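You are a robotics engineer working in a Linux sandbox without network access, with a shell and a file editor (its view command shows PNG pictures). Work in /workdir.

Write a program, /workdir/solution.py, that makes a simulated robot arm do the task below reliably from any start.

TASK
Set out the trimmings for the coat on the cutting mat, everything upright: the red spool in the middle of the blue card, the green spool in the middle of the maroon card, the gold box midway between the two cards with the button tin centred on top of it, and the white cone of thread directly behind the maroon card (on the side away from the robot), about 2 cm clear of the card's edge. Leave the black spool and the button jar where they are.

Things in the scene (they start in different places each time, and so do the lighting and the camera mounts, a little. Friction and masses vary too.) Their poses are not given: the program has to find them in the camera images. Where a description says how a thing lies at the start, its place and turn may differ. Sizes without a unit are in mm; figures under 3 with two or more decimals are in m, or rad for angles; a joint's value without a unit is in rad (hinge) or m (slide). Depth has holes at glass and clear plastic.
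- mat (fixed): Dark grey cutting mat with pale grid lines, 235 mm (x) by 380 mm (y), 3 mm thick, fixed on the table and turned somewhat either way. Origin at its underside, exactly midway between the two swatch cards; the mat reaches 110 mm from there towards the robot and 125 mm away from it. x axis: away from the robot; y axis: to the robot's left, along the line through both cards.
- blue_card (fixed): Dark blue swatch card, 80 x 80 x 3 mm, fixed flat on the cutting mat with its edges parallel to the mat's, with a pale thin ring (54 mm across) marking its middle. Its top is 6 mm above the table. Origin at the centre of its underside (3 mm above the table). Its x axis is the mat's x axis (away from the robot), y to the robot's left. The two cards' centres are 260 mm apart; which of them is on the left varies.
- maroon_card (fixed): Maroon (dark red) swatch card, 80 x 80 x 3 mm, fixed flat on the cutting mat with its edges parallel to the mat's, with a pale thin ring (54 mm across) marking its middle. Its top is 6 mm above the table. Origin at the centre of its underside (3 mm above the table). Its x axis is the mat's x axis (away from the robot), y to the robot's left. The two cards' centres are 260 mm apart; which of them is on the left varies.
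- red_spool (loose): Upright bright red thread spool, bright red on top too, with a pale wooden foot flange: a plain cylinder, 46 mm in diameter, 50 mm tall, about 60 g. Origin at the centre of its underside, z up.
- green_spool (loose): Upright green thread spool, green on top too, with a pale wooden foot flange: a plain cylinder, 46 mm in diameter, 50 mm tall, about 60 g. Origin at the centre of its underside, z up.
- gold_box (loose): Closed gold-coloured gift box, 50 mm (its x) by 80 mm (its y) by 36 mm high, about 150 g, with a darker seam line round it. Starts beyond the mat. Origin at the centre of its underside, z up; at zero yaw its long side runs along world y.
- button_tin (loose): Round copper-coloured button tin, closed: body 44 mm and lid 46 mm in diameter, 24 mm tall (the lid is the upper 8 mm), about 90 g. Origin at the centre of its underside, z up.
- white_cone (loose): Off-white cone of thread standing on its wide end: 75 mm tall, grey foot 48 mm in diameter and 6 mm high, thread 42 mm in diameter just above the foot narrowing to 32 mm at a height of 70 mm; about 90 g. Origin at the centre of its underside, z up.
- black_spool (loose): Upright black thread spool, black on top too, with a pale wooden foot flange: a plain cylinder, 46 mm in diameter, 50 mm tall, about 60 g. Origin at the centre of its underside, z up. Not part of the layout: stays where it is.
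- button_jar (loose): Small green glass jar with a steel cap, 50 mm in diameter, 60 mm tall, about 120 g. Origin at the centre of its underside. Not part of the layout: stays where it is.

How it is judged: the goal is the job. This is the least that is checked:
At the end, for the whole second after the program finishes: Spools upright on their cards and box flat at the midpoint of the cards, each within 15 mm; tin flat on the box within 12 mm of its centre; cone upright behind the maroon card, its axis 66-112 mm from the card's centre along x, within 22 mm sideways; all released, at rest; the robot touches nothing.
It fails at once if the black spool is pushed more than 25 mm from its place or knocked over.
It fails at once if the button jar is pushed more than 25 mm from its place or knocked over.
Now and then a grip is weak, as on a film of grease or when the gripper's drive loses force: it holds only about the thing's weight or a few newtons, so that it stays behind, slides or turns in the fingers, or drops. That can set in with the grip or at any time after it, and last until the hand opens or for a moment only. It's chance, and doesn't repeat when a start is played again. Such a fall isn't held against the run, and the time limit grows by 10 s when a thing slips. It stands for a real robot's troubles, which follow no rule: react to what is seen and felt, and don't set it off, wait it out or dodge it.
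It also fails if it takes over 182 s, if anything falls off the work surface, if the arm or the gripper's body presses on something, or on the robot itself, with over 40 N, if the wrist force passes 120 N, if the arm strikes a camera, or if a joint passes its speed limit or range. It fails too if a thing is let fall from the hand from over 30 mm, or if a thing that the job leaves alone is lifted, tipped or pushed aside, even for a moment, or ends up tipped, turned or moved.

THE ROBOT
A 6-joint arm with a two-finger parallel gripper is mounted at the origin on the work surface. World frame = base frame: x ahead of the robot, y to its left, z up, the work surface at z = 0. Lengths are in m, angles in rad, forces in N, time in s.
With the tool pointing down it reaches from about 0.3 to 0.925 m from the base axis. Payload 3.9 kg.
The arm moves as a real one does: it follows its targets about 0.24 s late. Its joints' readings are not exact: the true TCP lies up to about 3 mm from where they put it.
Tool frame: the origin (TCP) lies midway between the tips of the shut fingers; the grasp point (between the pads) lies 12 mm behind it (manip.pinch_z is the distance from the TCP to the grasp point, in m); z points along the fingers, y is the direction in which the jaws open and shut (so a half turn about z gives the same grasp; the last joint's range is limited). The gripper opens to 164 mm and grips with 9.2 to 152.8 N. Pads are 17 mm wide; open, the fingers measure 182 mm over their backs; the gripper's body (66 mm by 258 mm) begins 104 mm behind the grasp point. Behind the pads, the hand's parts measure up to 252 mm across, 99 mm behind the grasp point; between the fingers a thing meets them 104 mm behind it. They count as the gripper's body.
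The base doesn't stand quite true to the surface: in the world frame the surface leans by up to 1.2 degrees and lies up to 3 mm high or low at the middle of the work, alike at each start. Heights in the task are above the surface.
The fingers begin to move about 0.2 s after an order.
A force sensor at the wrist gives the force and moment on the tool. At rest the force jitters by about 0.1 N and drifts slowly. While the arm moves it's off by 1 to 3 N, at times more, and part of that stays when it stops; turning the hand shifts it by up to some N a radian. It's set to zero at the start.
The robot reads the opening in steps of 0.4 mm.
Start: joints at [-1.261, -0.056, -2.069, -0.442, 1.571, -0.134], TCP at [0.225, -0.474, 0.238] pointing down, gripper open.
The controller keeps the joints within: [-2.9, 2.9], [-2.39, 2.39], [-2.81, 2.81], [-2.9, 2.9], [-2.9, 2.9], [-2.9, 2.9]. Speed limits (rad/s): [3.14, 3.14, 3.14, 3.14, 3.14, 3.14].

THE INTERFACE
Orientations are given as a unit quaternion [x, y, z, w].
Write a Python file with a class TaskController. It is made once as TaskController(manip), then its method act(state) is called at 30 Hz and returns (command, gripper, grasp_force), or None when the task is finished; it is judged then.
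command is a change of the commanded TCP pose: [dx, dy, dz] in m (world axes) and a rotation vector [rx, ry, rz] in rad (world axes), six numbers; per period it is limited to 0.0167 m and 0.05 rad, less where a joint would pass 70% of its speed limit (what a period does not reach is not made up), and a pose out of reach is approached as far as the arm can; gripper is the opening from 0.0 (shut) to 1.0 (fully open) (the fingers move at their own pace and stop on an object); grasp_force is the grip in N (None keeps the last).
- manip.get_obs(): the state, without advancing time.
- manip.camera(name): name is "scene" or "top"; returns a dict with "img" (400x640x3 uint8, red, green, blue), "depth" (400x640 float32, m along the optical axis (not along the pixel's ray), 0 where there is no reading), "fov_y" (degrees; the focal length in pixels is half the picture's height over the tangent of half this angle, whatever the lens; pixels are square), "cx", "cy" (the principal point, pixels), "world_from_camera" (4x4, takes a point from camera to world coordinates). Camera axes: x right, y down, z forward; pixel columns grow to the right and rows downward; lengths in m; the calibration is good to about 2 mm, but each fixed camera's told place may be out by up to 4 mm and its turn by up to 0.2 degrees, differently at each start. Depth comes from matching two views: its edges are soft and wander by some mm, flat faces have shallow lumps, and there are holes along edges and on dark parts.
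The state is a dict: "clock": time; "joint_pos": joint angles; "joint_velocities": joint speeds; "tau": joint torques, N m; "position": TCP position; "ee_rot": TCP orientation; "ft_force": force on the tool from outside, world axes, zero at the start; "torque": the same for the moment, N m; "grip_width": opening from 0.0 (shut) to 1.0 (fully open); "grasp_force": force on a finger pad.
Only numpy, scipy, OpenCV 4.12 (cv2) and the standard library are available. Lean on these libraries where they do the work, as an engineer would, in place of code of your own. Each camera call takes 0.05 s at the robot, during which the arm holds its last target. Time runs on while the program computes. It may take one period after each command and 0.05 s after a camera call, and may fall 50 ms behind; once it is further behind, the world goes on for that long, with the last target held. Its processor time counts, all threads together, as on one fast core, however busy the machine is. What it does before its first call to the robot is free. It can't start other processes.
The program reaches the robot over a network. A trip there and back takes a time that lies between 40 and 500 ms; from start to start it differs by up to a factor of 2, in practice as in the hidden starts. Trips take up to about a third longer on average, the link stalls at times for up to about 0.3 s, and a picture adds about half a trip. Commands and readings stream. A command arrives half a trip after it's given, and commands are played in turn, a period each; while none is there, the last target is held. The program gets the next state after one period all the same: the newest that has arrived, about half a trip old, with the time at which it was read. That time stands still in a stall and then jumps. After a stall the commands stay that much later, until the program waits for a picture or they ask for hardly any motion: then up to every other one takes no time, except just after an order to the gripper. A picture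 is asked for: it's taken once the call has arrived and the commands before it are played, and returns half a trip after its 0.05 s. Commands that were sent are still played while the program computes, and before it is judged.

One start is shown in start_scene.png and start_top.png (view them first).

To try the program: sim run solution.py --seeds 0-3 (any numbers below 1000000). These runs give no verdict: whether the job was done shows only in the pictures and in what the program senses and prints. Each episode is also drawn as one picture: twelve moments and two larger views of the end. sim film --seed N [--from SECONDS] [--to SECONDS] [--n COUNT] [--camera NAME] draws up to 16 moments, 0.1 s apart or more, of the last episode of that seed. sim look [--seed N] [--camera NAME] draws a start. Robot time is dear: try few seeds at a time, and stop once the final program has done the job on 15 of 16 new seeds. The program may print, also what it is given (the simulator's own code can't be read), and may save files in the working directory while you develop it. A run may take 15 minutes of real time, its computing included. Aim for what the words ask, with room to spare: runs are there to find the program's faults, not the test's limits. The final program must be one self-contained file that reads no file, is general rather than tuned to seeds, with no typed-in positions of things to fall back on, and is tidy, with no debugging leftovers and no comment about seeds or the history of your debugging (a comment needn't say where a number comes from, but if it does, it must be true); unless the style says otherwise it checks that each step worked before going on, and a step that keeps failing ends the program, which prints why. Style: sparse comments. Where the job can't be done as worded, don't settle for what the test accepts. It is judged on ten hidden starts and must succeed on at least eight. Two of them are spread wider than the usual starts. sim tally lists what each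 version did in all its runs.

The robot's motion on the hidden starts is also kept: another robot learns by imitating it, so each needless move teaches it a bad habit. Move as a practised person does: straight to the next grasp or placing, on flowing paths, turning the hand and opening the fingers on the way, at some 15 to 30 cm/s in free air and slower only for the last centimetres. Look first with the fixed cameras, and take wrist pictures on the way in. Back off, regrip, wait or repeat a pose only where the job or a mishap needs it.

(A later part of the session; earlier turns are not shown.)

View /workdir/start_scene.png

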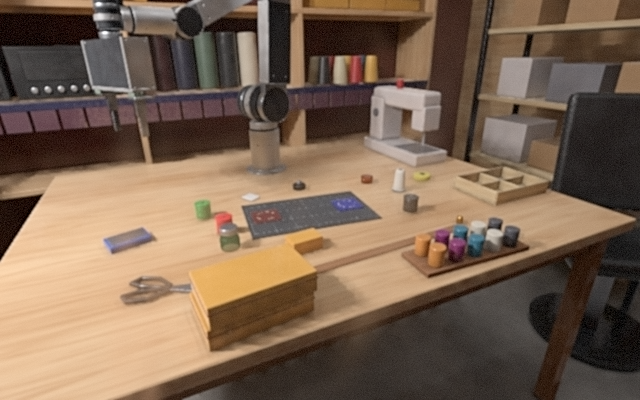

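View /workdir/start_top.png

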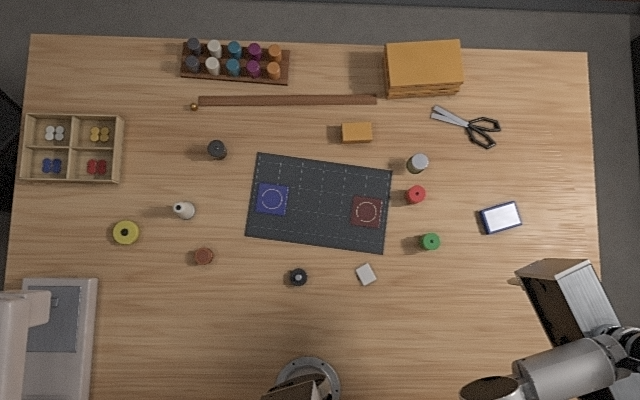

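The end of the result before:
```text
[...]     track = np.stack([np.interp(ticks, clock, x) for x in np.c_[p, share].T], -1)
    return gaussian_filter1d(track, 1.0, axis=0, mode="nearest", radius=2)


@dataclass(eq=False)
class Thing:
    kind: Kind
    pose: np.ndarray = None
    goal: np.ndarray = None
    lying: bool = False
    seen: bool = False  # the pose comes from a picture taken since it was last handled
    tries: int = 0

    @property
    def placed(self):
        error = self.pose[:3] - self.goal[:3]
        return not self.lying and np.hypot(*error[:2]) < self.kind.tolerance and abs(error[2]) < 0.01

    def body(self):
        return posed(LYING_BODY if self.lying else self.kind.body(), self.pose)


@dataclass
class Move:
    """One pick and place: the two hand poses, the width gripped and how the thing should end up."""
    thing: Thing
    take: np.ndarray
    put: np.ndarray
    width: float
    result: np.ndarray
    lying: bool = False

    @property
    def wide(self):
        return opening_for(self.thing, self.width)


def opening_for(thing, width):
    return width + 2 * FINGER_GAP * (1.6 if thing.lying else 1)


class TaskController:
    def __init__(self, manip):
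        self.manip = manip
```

```bash
cd /workdir; python3 - <<'E'
exec(open('/workdir/stress.py').read().split("V={")[0])
from dataclasses import replace
for i in(0,7,13):
    D,st=sets[i];v=S.TopView(dict(D['top'],img=np.clip(D['top']['img']*.9+35,0,255).astype('u1')))
    for k in(S.BLUE,S.MAROON):
      for l in(30,45,60,75):
        for g in v.patches(replace(k,saturation=(l,255)),.003):
            p,sc=v.match(k.marks,g,.0105);f=S.posed(k.outline(-.007),p);print(i,k.name,l,g[:2].round(3),round(sc,3),np.median(v.sample(v.hsv,f)[0],0),v.confirm(k,g) is not None)
E
```

```text
0 blue card 30 [ 0.45  -0.141] 0.162 [120.5  60.  136. ] True
0 blue card 45 [ 0.451 -0.14 ] 0.161 [120.5  59.5 137. ] True
7 blue card 30 [0.472 0.084] 0.098 [131.   42.5 114. ] False
13 blue card 30 [ 0.483 -0.12 ] 0.109 [131.   43.5  99. ] False
13 maroon card 30 [0.501 0.133] 0.123 [  6.   81.  114.5] True
13 maroon card 45 [0.501 0.133] 0.123 [  6.   81.  114.5] True
13 maroon card 60 [0.501 0.133] 0.123 [  6.5  81.  114.5] True
```

```bash
cd /workdir; sim run solution.py --seeds 100-105
```

```text
seed 100: ran (31.82 s, 0.17 s of it while the program computed)
  peaks (forces smoothed over 0.04 s; joint_speed as a share of its limit): {'wrist_N': 5.37, 'joint_speed': 0.37}
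  printed:
    30.1 s: all five things are seen in their places
seed 101: ran (34.37 s, 0.17 s of it while the program computed)
  peaks (forces smoothed over 0.04 s; joint_speed as a share of its limit): {'wrist_N': 4.72, 'joint_speed': 0.39}
  printed:
    32.7 s: all five things are seen in their places
seed 102: ran (33.32 s, 0.16 s of it while the program computed)
  peaks (forces smoothed over 0.04 s; joint_speed as a share of its limit): {'wrist_N': 11.99, 'joint_speed': 0.26}
  printed:
    31.7 s: all five things are seen in their places
seed 103: ran (36.56 s, 0.17 s of it while the program computed)
  peaks (forces smoothed over 0.04 s; joint_speed as a share of its limit): {'wrist_N': 39.68, 'joint_speed': 0.28}
  printed:
    29.4 s: the grip on the button tin is weak; gripping again
    34.9 s: all five things are seen in their places
seed 104: ran (37.58 s, 0.13 s of it while the program computed)
  peaks (forces smoothed over 0.04 s; joint_speed as a share of its limit): {'wrist_N': 5.69, 'joint_speed': 0.32}
  printed:
    29.8 s: the grip on the white cone is weak; gripping again
    35.9 s: all five things are seen in their places
seed 105: ran (35.23 s, 0.14 s of it while the program computed)
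  peaks (forces smoothed over 0.04 s; joint_speed as a share of its limit): {'wrist_N': 13.68, 'joint_speed': 0.41}
  printed:
    33.6 s: all five things are seen in their places
seed 100 drawn, picture: /workdir/pics/film_37_100.png
seed 101 drawn, picture: /workdir/pics/film_37_101.png
seed 102 drawn, picture: /workdir/pics/film_37_102.png
seed 103 drawn, picture: /workdir/pics/film_37_103.png
seed 104 drawn, picture: /workdir/pics/film_37_104.png
seed 105 drawn, picture: /workdir/pics/film_37_105.png
6 run
```

View /workdir/pics/film_37_103.png

```bash
cd /workdir; sim run dev.py --seeds 103; python3 - <<'E'
import pickle,numpy as np,os
n=len(os.listdir('logs'))-1;L,_=pickle.load(open(f'logs/l{n}.pkl','rb'))
np.set_printoptions(precision=1,suppress=True)
for st,p,t,o in L[::2]:
    if np.linalg.norm(st['ft_force'])>6:print(round(st['clock'],2),p*1000,st['position']*1000,round(o*1000),round(st['grip_width']*164,1),round(st['grasp_force']),st['ft_force'])
E
```

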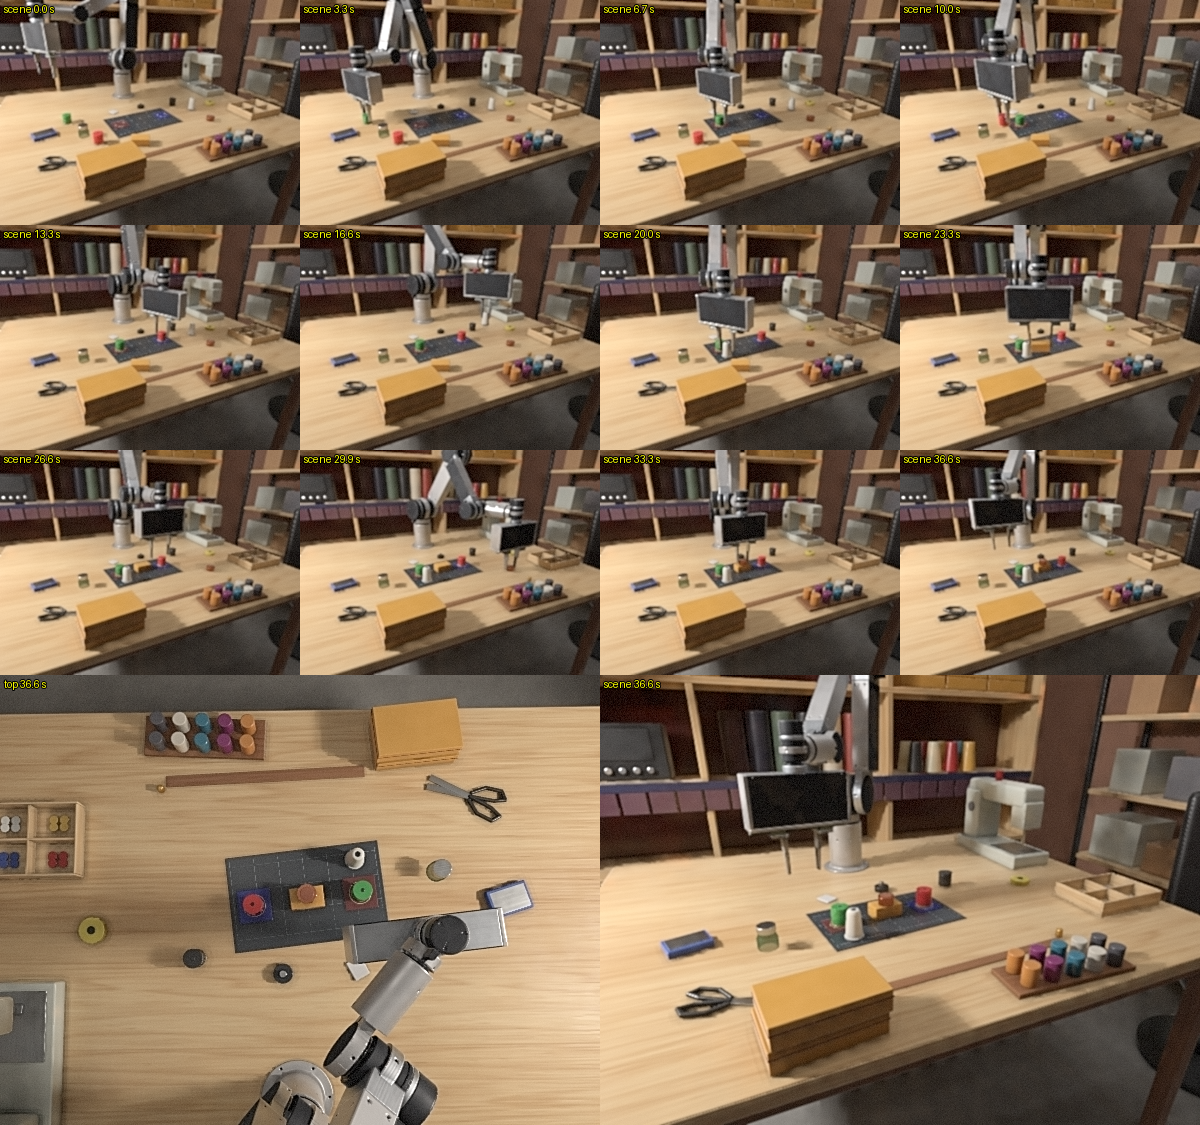

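```text
seed 103: ran (35.0 s, 0.16 s of it while the program computed)
  peaks (forces smoothed over 0.04 s; joint_speed as a share of its limit): {'wrist_N': 11.48, 'joint_speed': 0.28}
  printed:
    0.0 go green spool [ 0.351 -0.41   0.02 ] [-65.   0. -65.   0.] [ 0.484 -0.159  0.026]
    6.3 go red spool [ 0.617 -0.296  0.02 ] [-65.   0. -65.   0.] [0.456 0.099 0.026]
    8.2 see green spool True [1.  0.2 0. ] 
    12.7 go white cone [0.437 0.318 0.04 ] [-50.   0. -50.   0.] [ 0.568 -0.15   0.043]
    14.8 see red spool True [-0.8  0.7  0. ] 
    19.7 go gold box [ 0.694 -0.128  0.012] [-23.   0.   6.   0.] [ 0.47  -0.03   0.015]
    25.4 go button tin [0.61  0.321 0.008] [6. 0. 6. 0.] [ 0.47  -0.03   0.047]
    28.0 see white cone True [-1.3  2.9  0. ] 
    28.0 see gold box True [1. 1. 0.] 1
    33.4 see red spool True [-0.6  0.3  0. ] 
    33.4 see green spool True [1.2 0.1 0. ] 
    33.4 see white cone True [-3.1  2.7  0. ] 
    33.4 see gold box True [1. 1. 0.] 0
    33.4 see button tin True [1.7 3.5 0. ] 
    33.4 s: all five things are seen in their places
    log 17 shift [ 0.0005 -0.007 ]
seed 103 drawn, picture: /workdir/pics/film_38_103.png
1 run
25.33 [470.  -30.4  13.7] [470.7 -30.5  15.7] 106 80.0 22 [-1.9  0.7  8.7]
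31.66 [471.  -29.4  45.7] [471.8 -29.5  48.4] 72 45.4 22 [-0.9  0.5  9.5]
```

```bash
cd /workdir; sim run solution.py --seeds 106-110 | grep -v drawn; sim run solution.py --seeds 111-115 | grep -v drawn; ls pics | grep film | tail -30
```

```text
seed 106: ran (32.56 s, 0.17 s of it while the program computed)
  peaks (forces smoothed over 0.04 s; joint_speed as a share of its limit): {'wrist_N': 8.26, 'joint_speed': 0.3}
  printed:
    30.9 s: all five things are seen in their places
seed 107: ran (37.23 s, 0.16 s of it while the program computed)
  peaks (forces smoothed over 0.04 s; joint_speed as a share of its limit): {'wrist_N': 8.05, 'joint_speed': 0.29}
  printed:
    30.1 s: the grip on the button tin is weak; gripping again
    35.5 s: all five things are seen in their places
seed 108: ran (36.01 s, 0.17 s of it while the program computed)
  peaks (forces smoothed over 0.04 s; joint_speed as a share of its limit): {'wrist_N': 5.04, 'joint_speed': 0.24}
  printed:
    17.3 s: the grip on the red spool is weak; gripping again
    34.4 s: all five things are seen in their places
seed 109: ran (38.04 s, 0.16 s of it while the program computed)
  peaks (forces smoothed over 0.04 s; joint_speed as a share of its limit): {'wrist_N': 8.33, 'joint_speed': 0.28}
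  printed:
    36.5 s: all five things are seen in their places
seed 110: ran (40.11 s, 0.15 s of it while the program computed)
  peaks (forces smoothed over 0.04 s; joint_speed as a share of its limit): {'wrist_N': 5.84, 'joint_speed': 0.3}
  printed:
    5.0 s: the white cone slipped out of the fingers
    31.7 s: the grip on the green spool is weak; gripping again
    33.0 s: the grip on the green spool is weak; gripping again
    38.5 s: all five things are seen in their places
5 run
seed 111: ran (37.92 s, 0.16 s of it while the program computed)
  peaks (forces smoothed over 0.04 s; joint_speed as a share of its limit): {'wrist_N': 6.56, 'joint_speed': 0.35}
  printed:
    36.1 s: all five things are seen in their places
seed 112: ran (37.06 s, 0.17 s of it while the program computed)
  peaks (forces smoothed over 0.04 s; joint_speed as a share of its limit): {'wrist_N': 5.76, 'joint_speed': 0.37}
  printed:
    23.8 s: the grip on the gold box is weak; gripping again
    35.5 s: all five things are seen in their places
seed 113: ran (35.45 s, 0.17 s of it while the program computed)
  peaks (forces smoothed over 0.04 s; joint_speed as a share of its limit): {'wrist_N': 6.63, 'joint_speed': 0.29}
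  printed:
    33.8 s: all five things are seen in their places
seed 114: ran (35.77 s, 0.17 s of it while the program computed)
  peaks (forces smoothed over 0.04 s; joint_speed as a share of its limit): {'wrist_N': 5.84, 'joint_speed': 0.25}
  printed:
    34.1 s: all five things are seen in their places
seed 115: ran (38.37 s, 0.14 s of it while the program computed)
  peaks (forces smoothed over 0.04 s; joint_speed as a share of its limit): {'wrist_N': 18.54, 'joint_speed': 0.28}
  printed:
    16.5 s: the grip on the red spool is weak; gripping again
    17.9 s: the grip on the red spool is weak; gripping again
    36.5 s: all five things are seen in their places
5 run
film_19_6.png
film_23_10.png
film_23_7.png
film_23_8.png
film_23_9.png
film_26_7.png
film_26_8.png
film_26_9.png
film_29_12.png
film_29_13.png
film_29_9.png
film_30_13.png
film_31_14.png
film_37_100.png
film_37_101.png
film_37_102.png
film_37_103.png
film_37_104.png
film_37_105.png
film_38_103.png
film_43_106.png
film_43_107.png
film_43_108.png
film_43_109.png
film_43_110.png
film_48_111.png
film_48_112.png
film_48_113.png
film_48_114.png
film_48_115.png
```

```bash
cd /workdir; python3 - <<'E'
import cv2,glob,numpy as np
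t=[]
for s in range(100,116):
    f=sorted(glob.glob(f'pics/film_*_{s}.png'))[0];im=cv2.imread(f)
    a=im[790:1010,130:500];b=im[830:970,740:1040]
    x=np.vstack([cv2.resize(a,(480,285),interpolation=cv2.INTER_CUBIC),cv2.resize(b,(480,200),interpolation=cv2.INTER_CUBIC)])
    t.append(cv2.putText(x,str(s),(5,22),0,.7,(0,255,255),2))
cv2.imwrite('pics/ends.png',np.vstack([np.hstack(t[i:i+4]) for i in range(0,16,4)]))
E
sim film --seed 110 --from 3.4 --to 9.5 --n 12; sim tally
```

View /workdir/pics/ends.png

```text
picture: /workdir/pics/part_1_110.png
version 1, cap.py: 1 runs, on seeds 0; peak wrist force 0 N, highest fall 0 mm, largest shift of a thing to be left alone 0 mm
version 2, cap.py: 11 runs, on seeds 1-11; peak wrist force 0 N, highest fall 0 mm, largest shift of a thing to be left alone 0 mm
version 3, dev.py: 7 runs, on seeds 0-6; peak wrist force 8 N, highest fall 1 mm, largest shift of a thing to be left alone 0 mm
version 4, drop.py: 4 runs, on seeds 7-10; peak wrist force 117 N, highest fall 58 mm, largest shift of a thing to be left alone 0 mm
version 5, drop.py: 3 runs, on seeds 7-9; peak wrist force 122 N, highest fall 70 mm, largest shift of a thing to be left alone 0 mm
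version 6, drop.py: 4 runs, on seeds 9,12-13; peak wrist force 120 N, highest fall 53 mm, largest shift of a thing to be left alone 0 mm
version 7, low.py: 1 runs, on seeds 14; peak wrist force 60 N, highest fall 1 mm, largest shift of a thing to be left alone 0 mm
version 8, solution.py as it stands: 16 runs, on seeds 100-115; peak wrist force 40 N, highest fall 0 mm, largest shift of a thing to be left alone 0 mm
version 9, dev.py: 1 runs, on seeds 103; peak wrist force 12 N, highest fall 0 mm, largest shift of a thing to be left alone 0 mm
```

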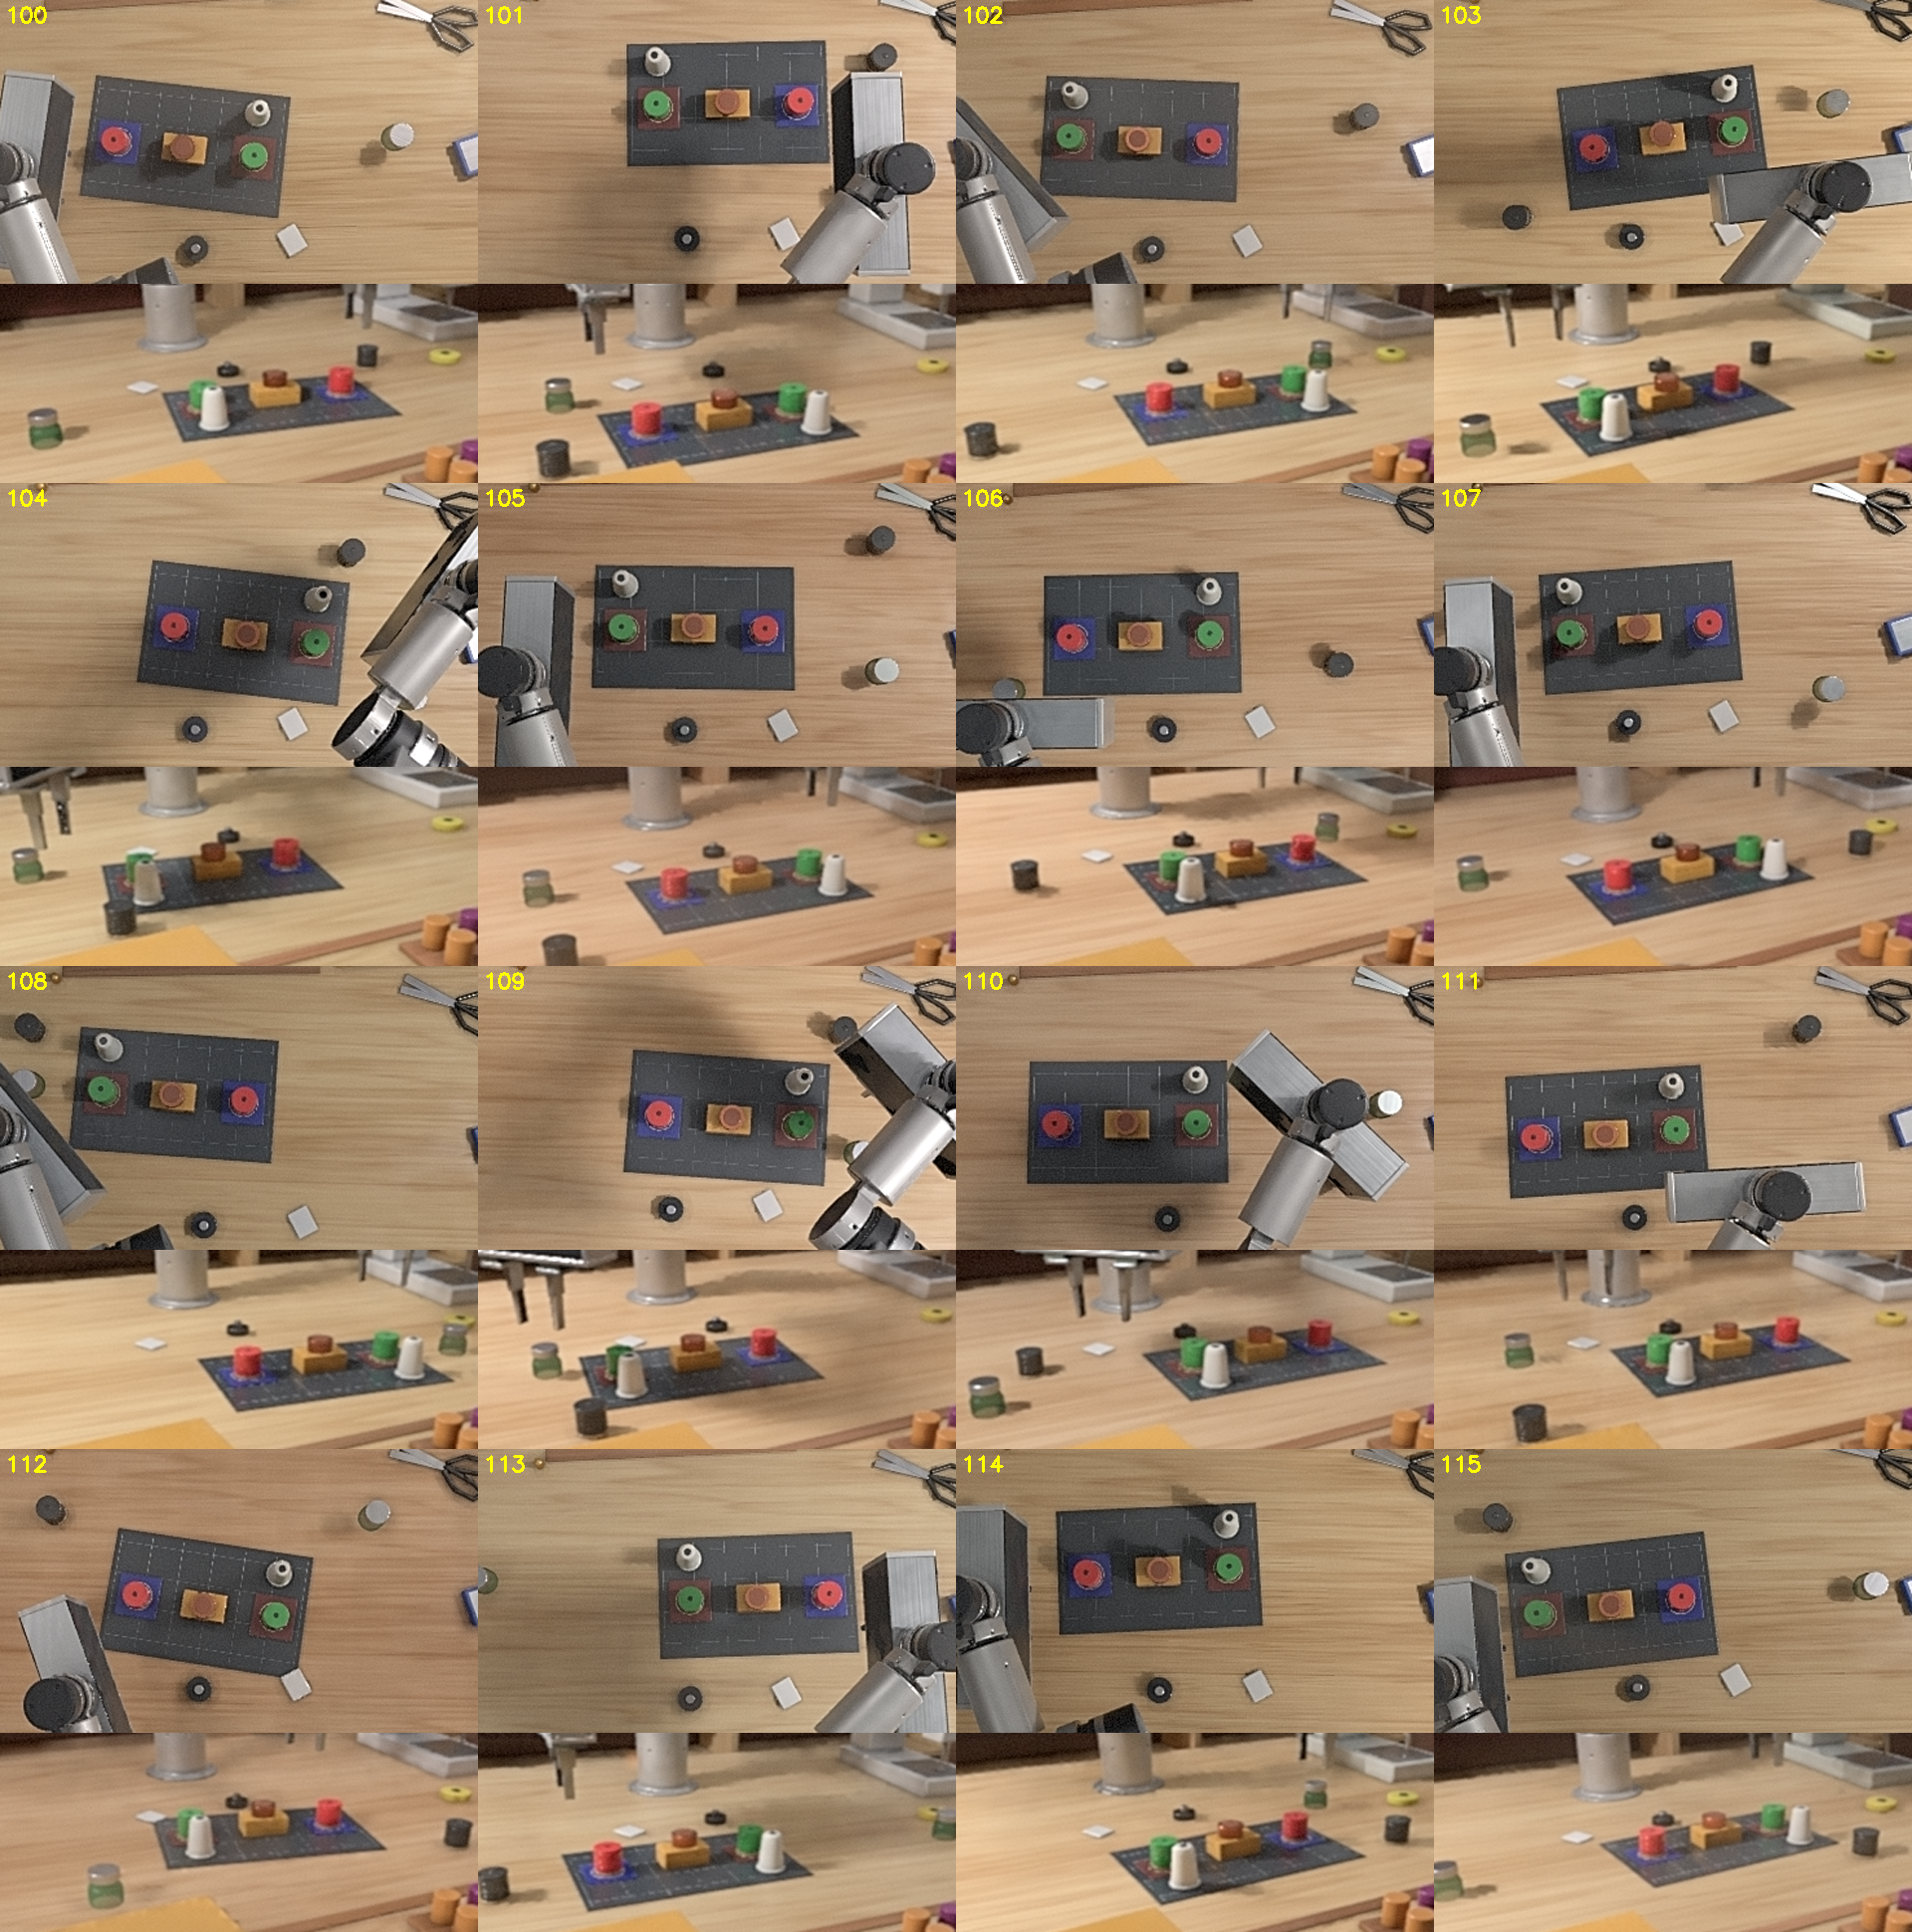

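View /workdir/pics/part_1_110.png

```bash
cd /workdir; mkdir -p dev && mv cap.py d1.py d2.py dev.py drop.py dry*.* fk.py lg.py low.py mont.py off.py per.py stress.py t[0-9].py tr.py v1.py weak.py data logs dev/; rm -rf __pycache__; ls; grep -n -i "seed\|DBG\|open(" solution.py; grep -n "#" solution.py
```

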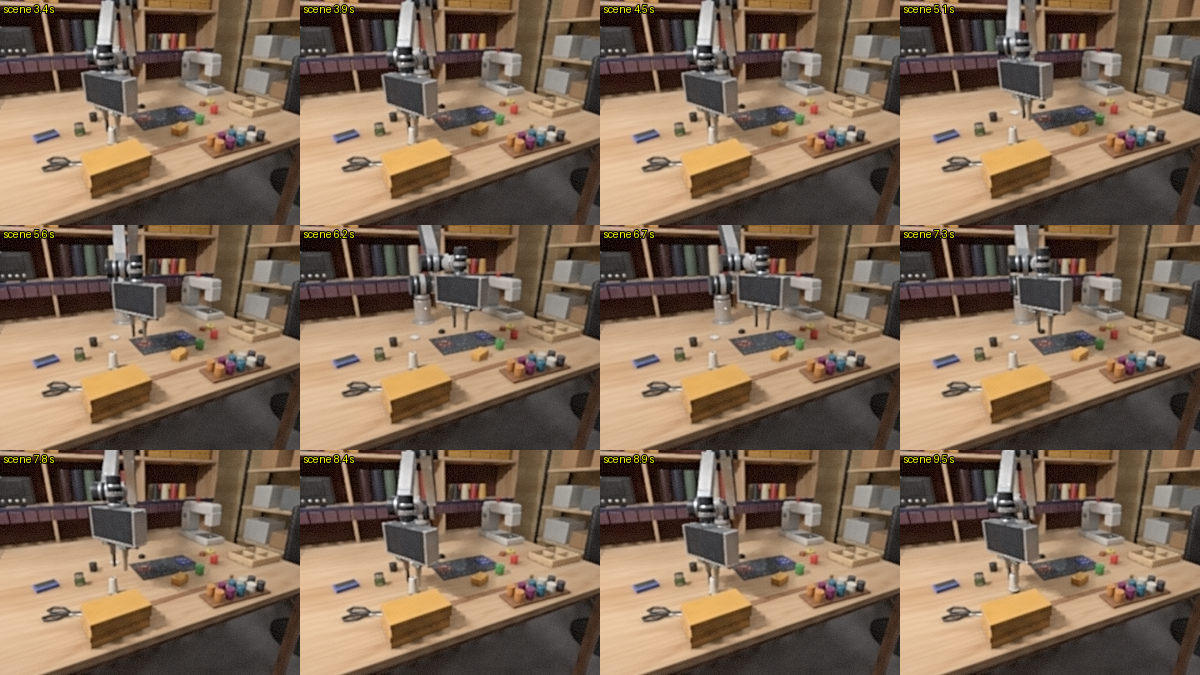

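```text
dev
pics
solution.py
start_scene.png
start_top.png
27:WOOD_TINT = np.array([1.23, 1, 0.775])  # the table's colour, for white balance
28:CONE_OFFSET = 0.040 + 0.020 + 0.024  # half the card, the gap, the cone's foot
82:    top: tuple  # half sizes of the top face; one number if it is round
84:    hue: tuple  # middle and half range, OpenCV units
86:    marks: tuple  # feature image and model points for the fine fit
87:    contrast: float  # least score of the marks
88:    share: float = 0.55  # least share of the top face that must have its height and colour
89:    tip: float = 0.0  # height of the fingertips on it when gripped
90:    width: float = 0.046  # where it is gripped
201:        middle = posed(kind.outline(-0.012), pose) if kind is TIN else face  # the lid's rim may glare
367:    seen: bool = False  # the pose comes from a picture taken since it was last handled
432:    # Seeing
438:            # The bolts of the robot's base show how far the camera's told pose is out.
483:            guesses.insert(0, thing.pose)  # the tin may cover its middle
544:    # Planning
553:        # What has fallen or is astray goes first, as it may be in the way.
596:        # A lean is for things too near the base for the upright hand.
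675:    # Moving
781:        # The fingers are sent only a little past the thing's width, so they don't snap shut if it slips.
806:        # Below this height the fingertips would land on the thing if it had just fallen, so they go slowly.
```

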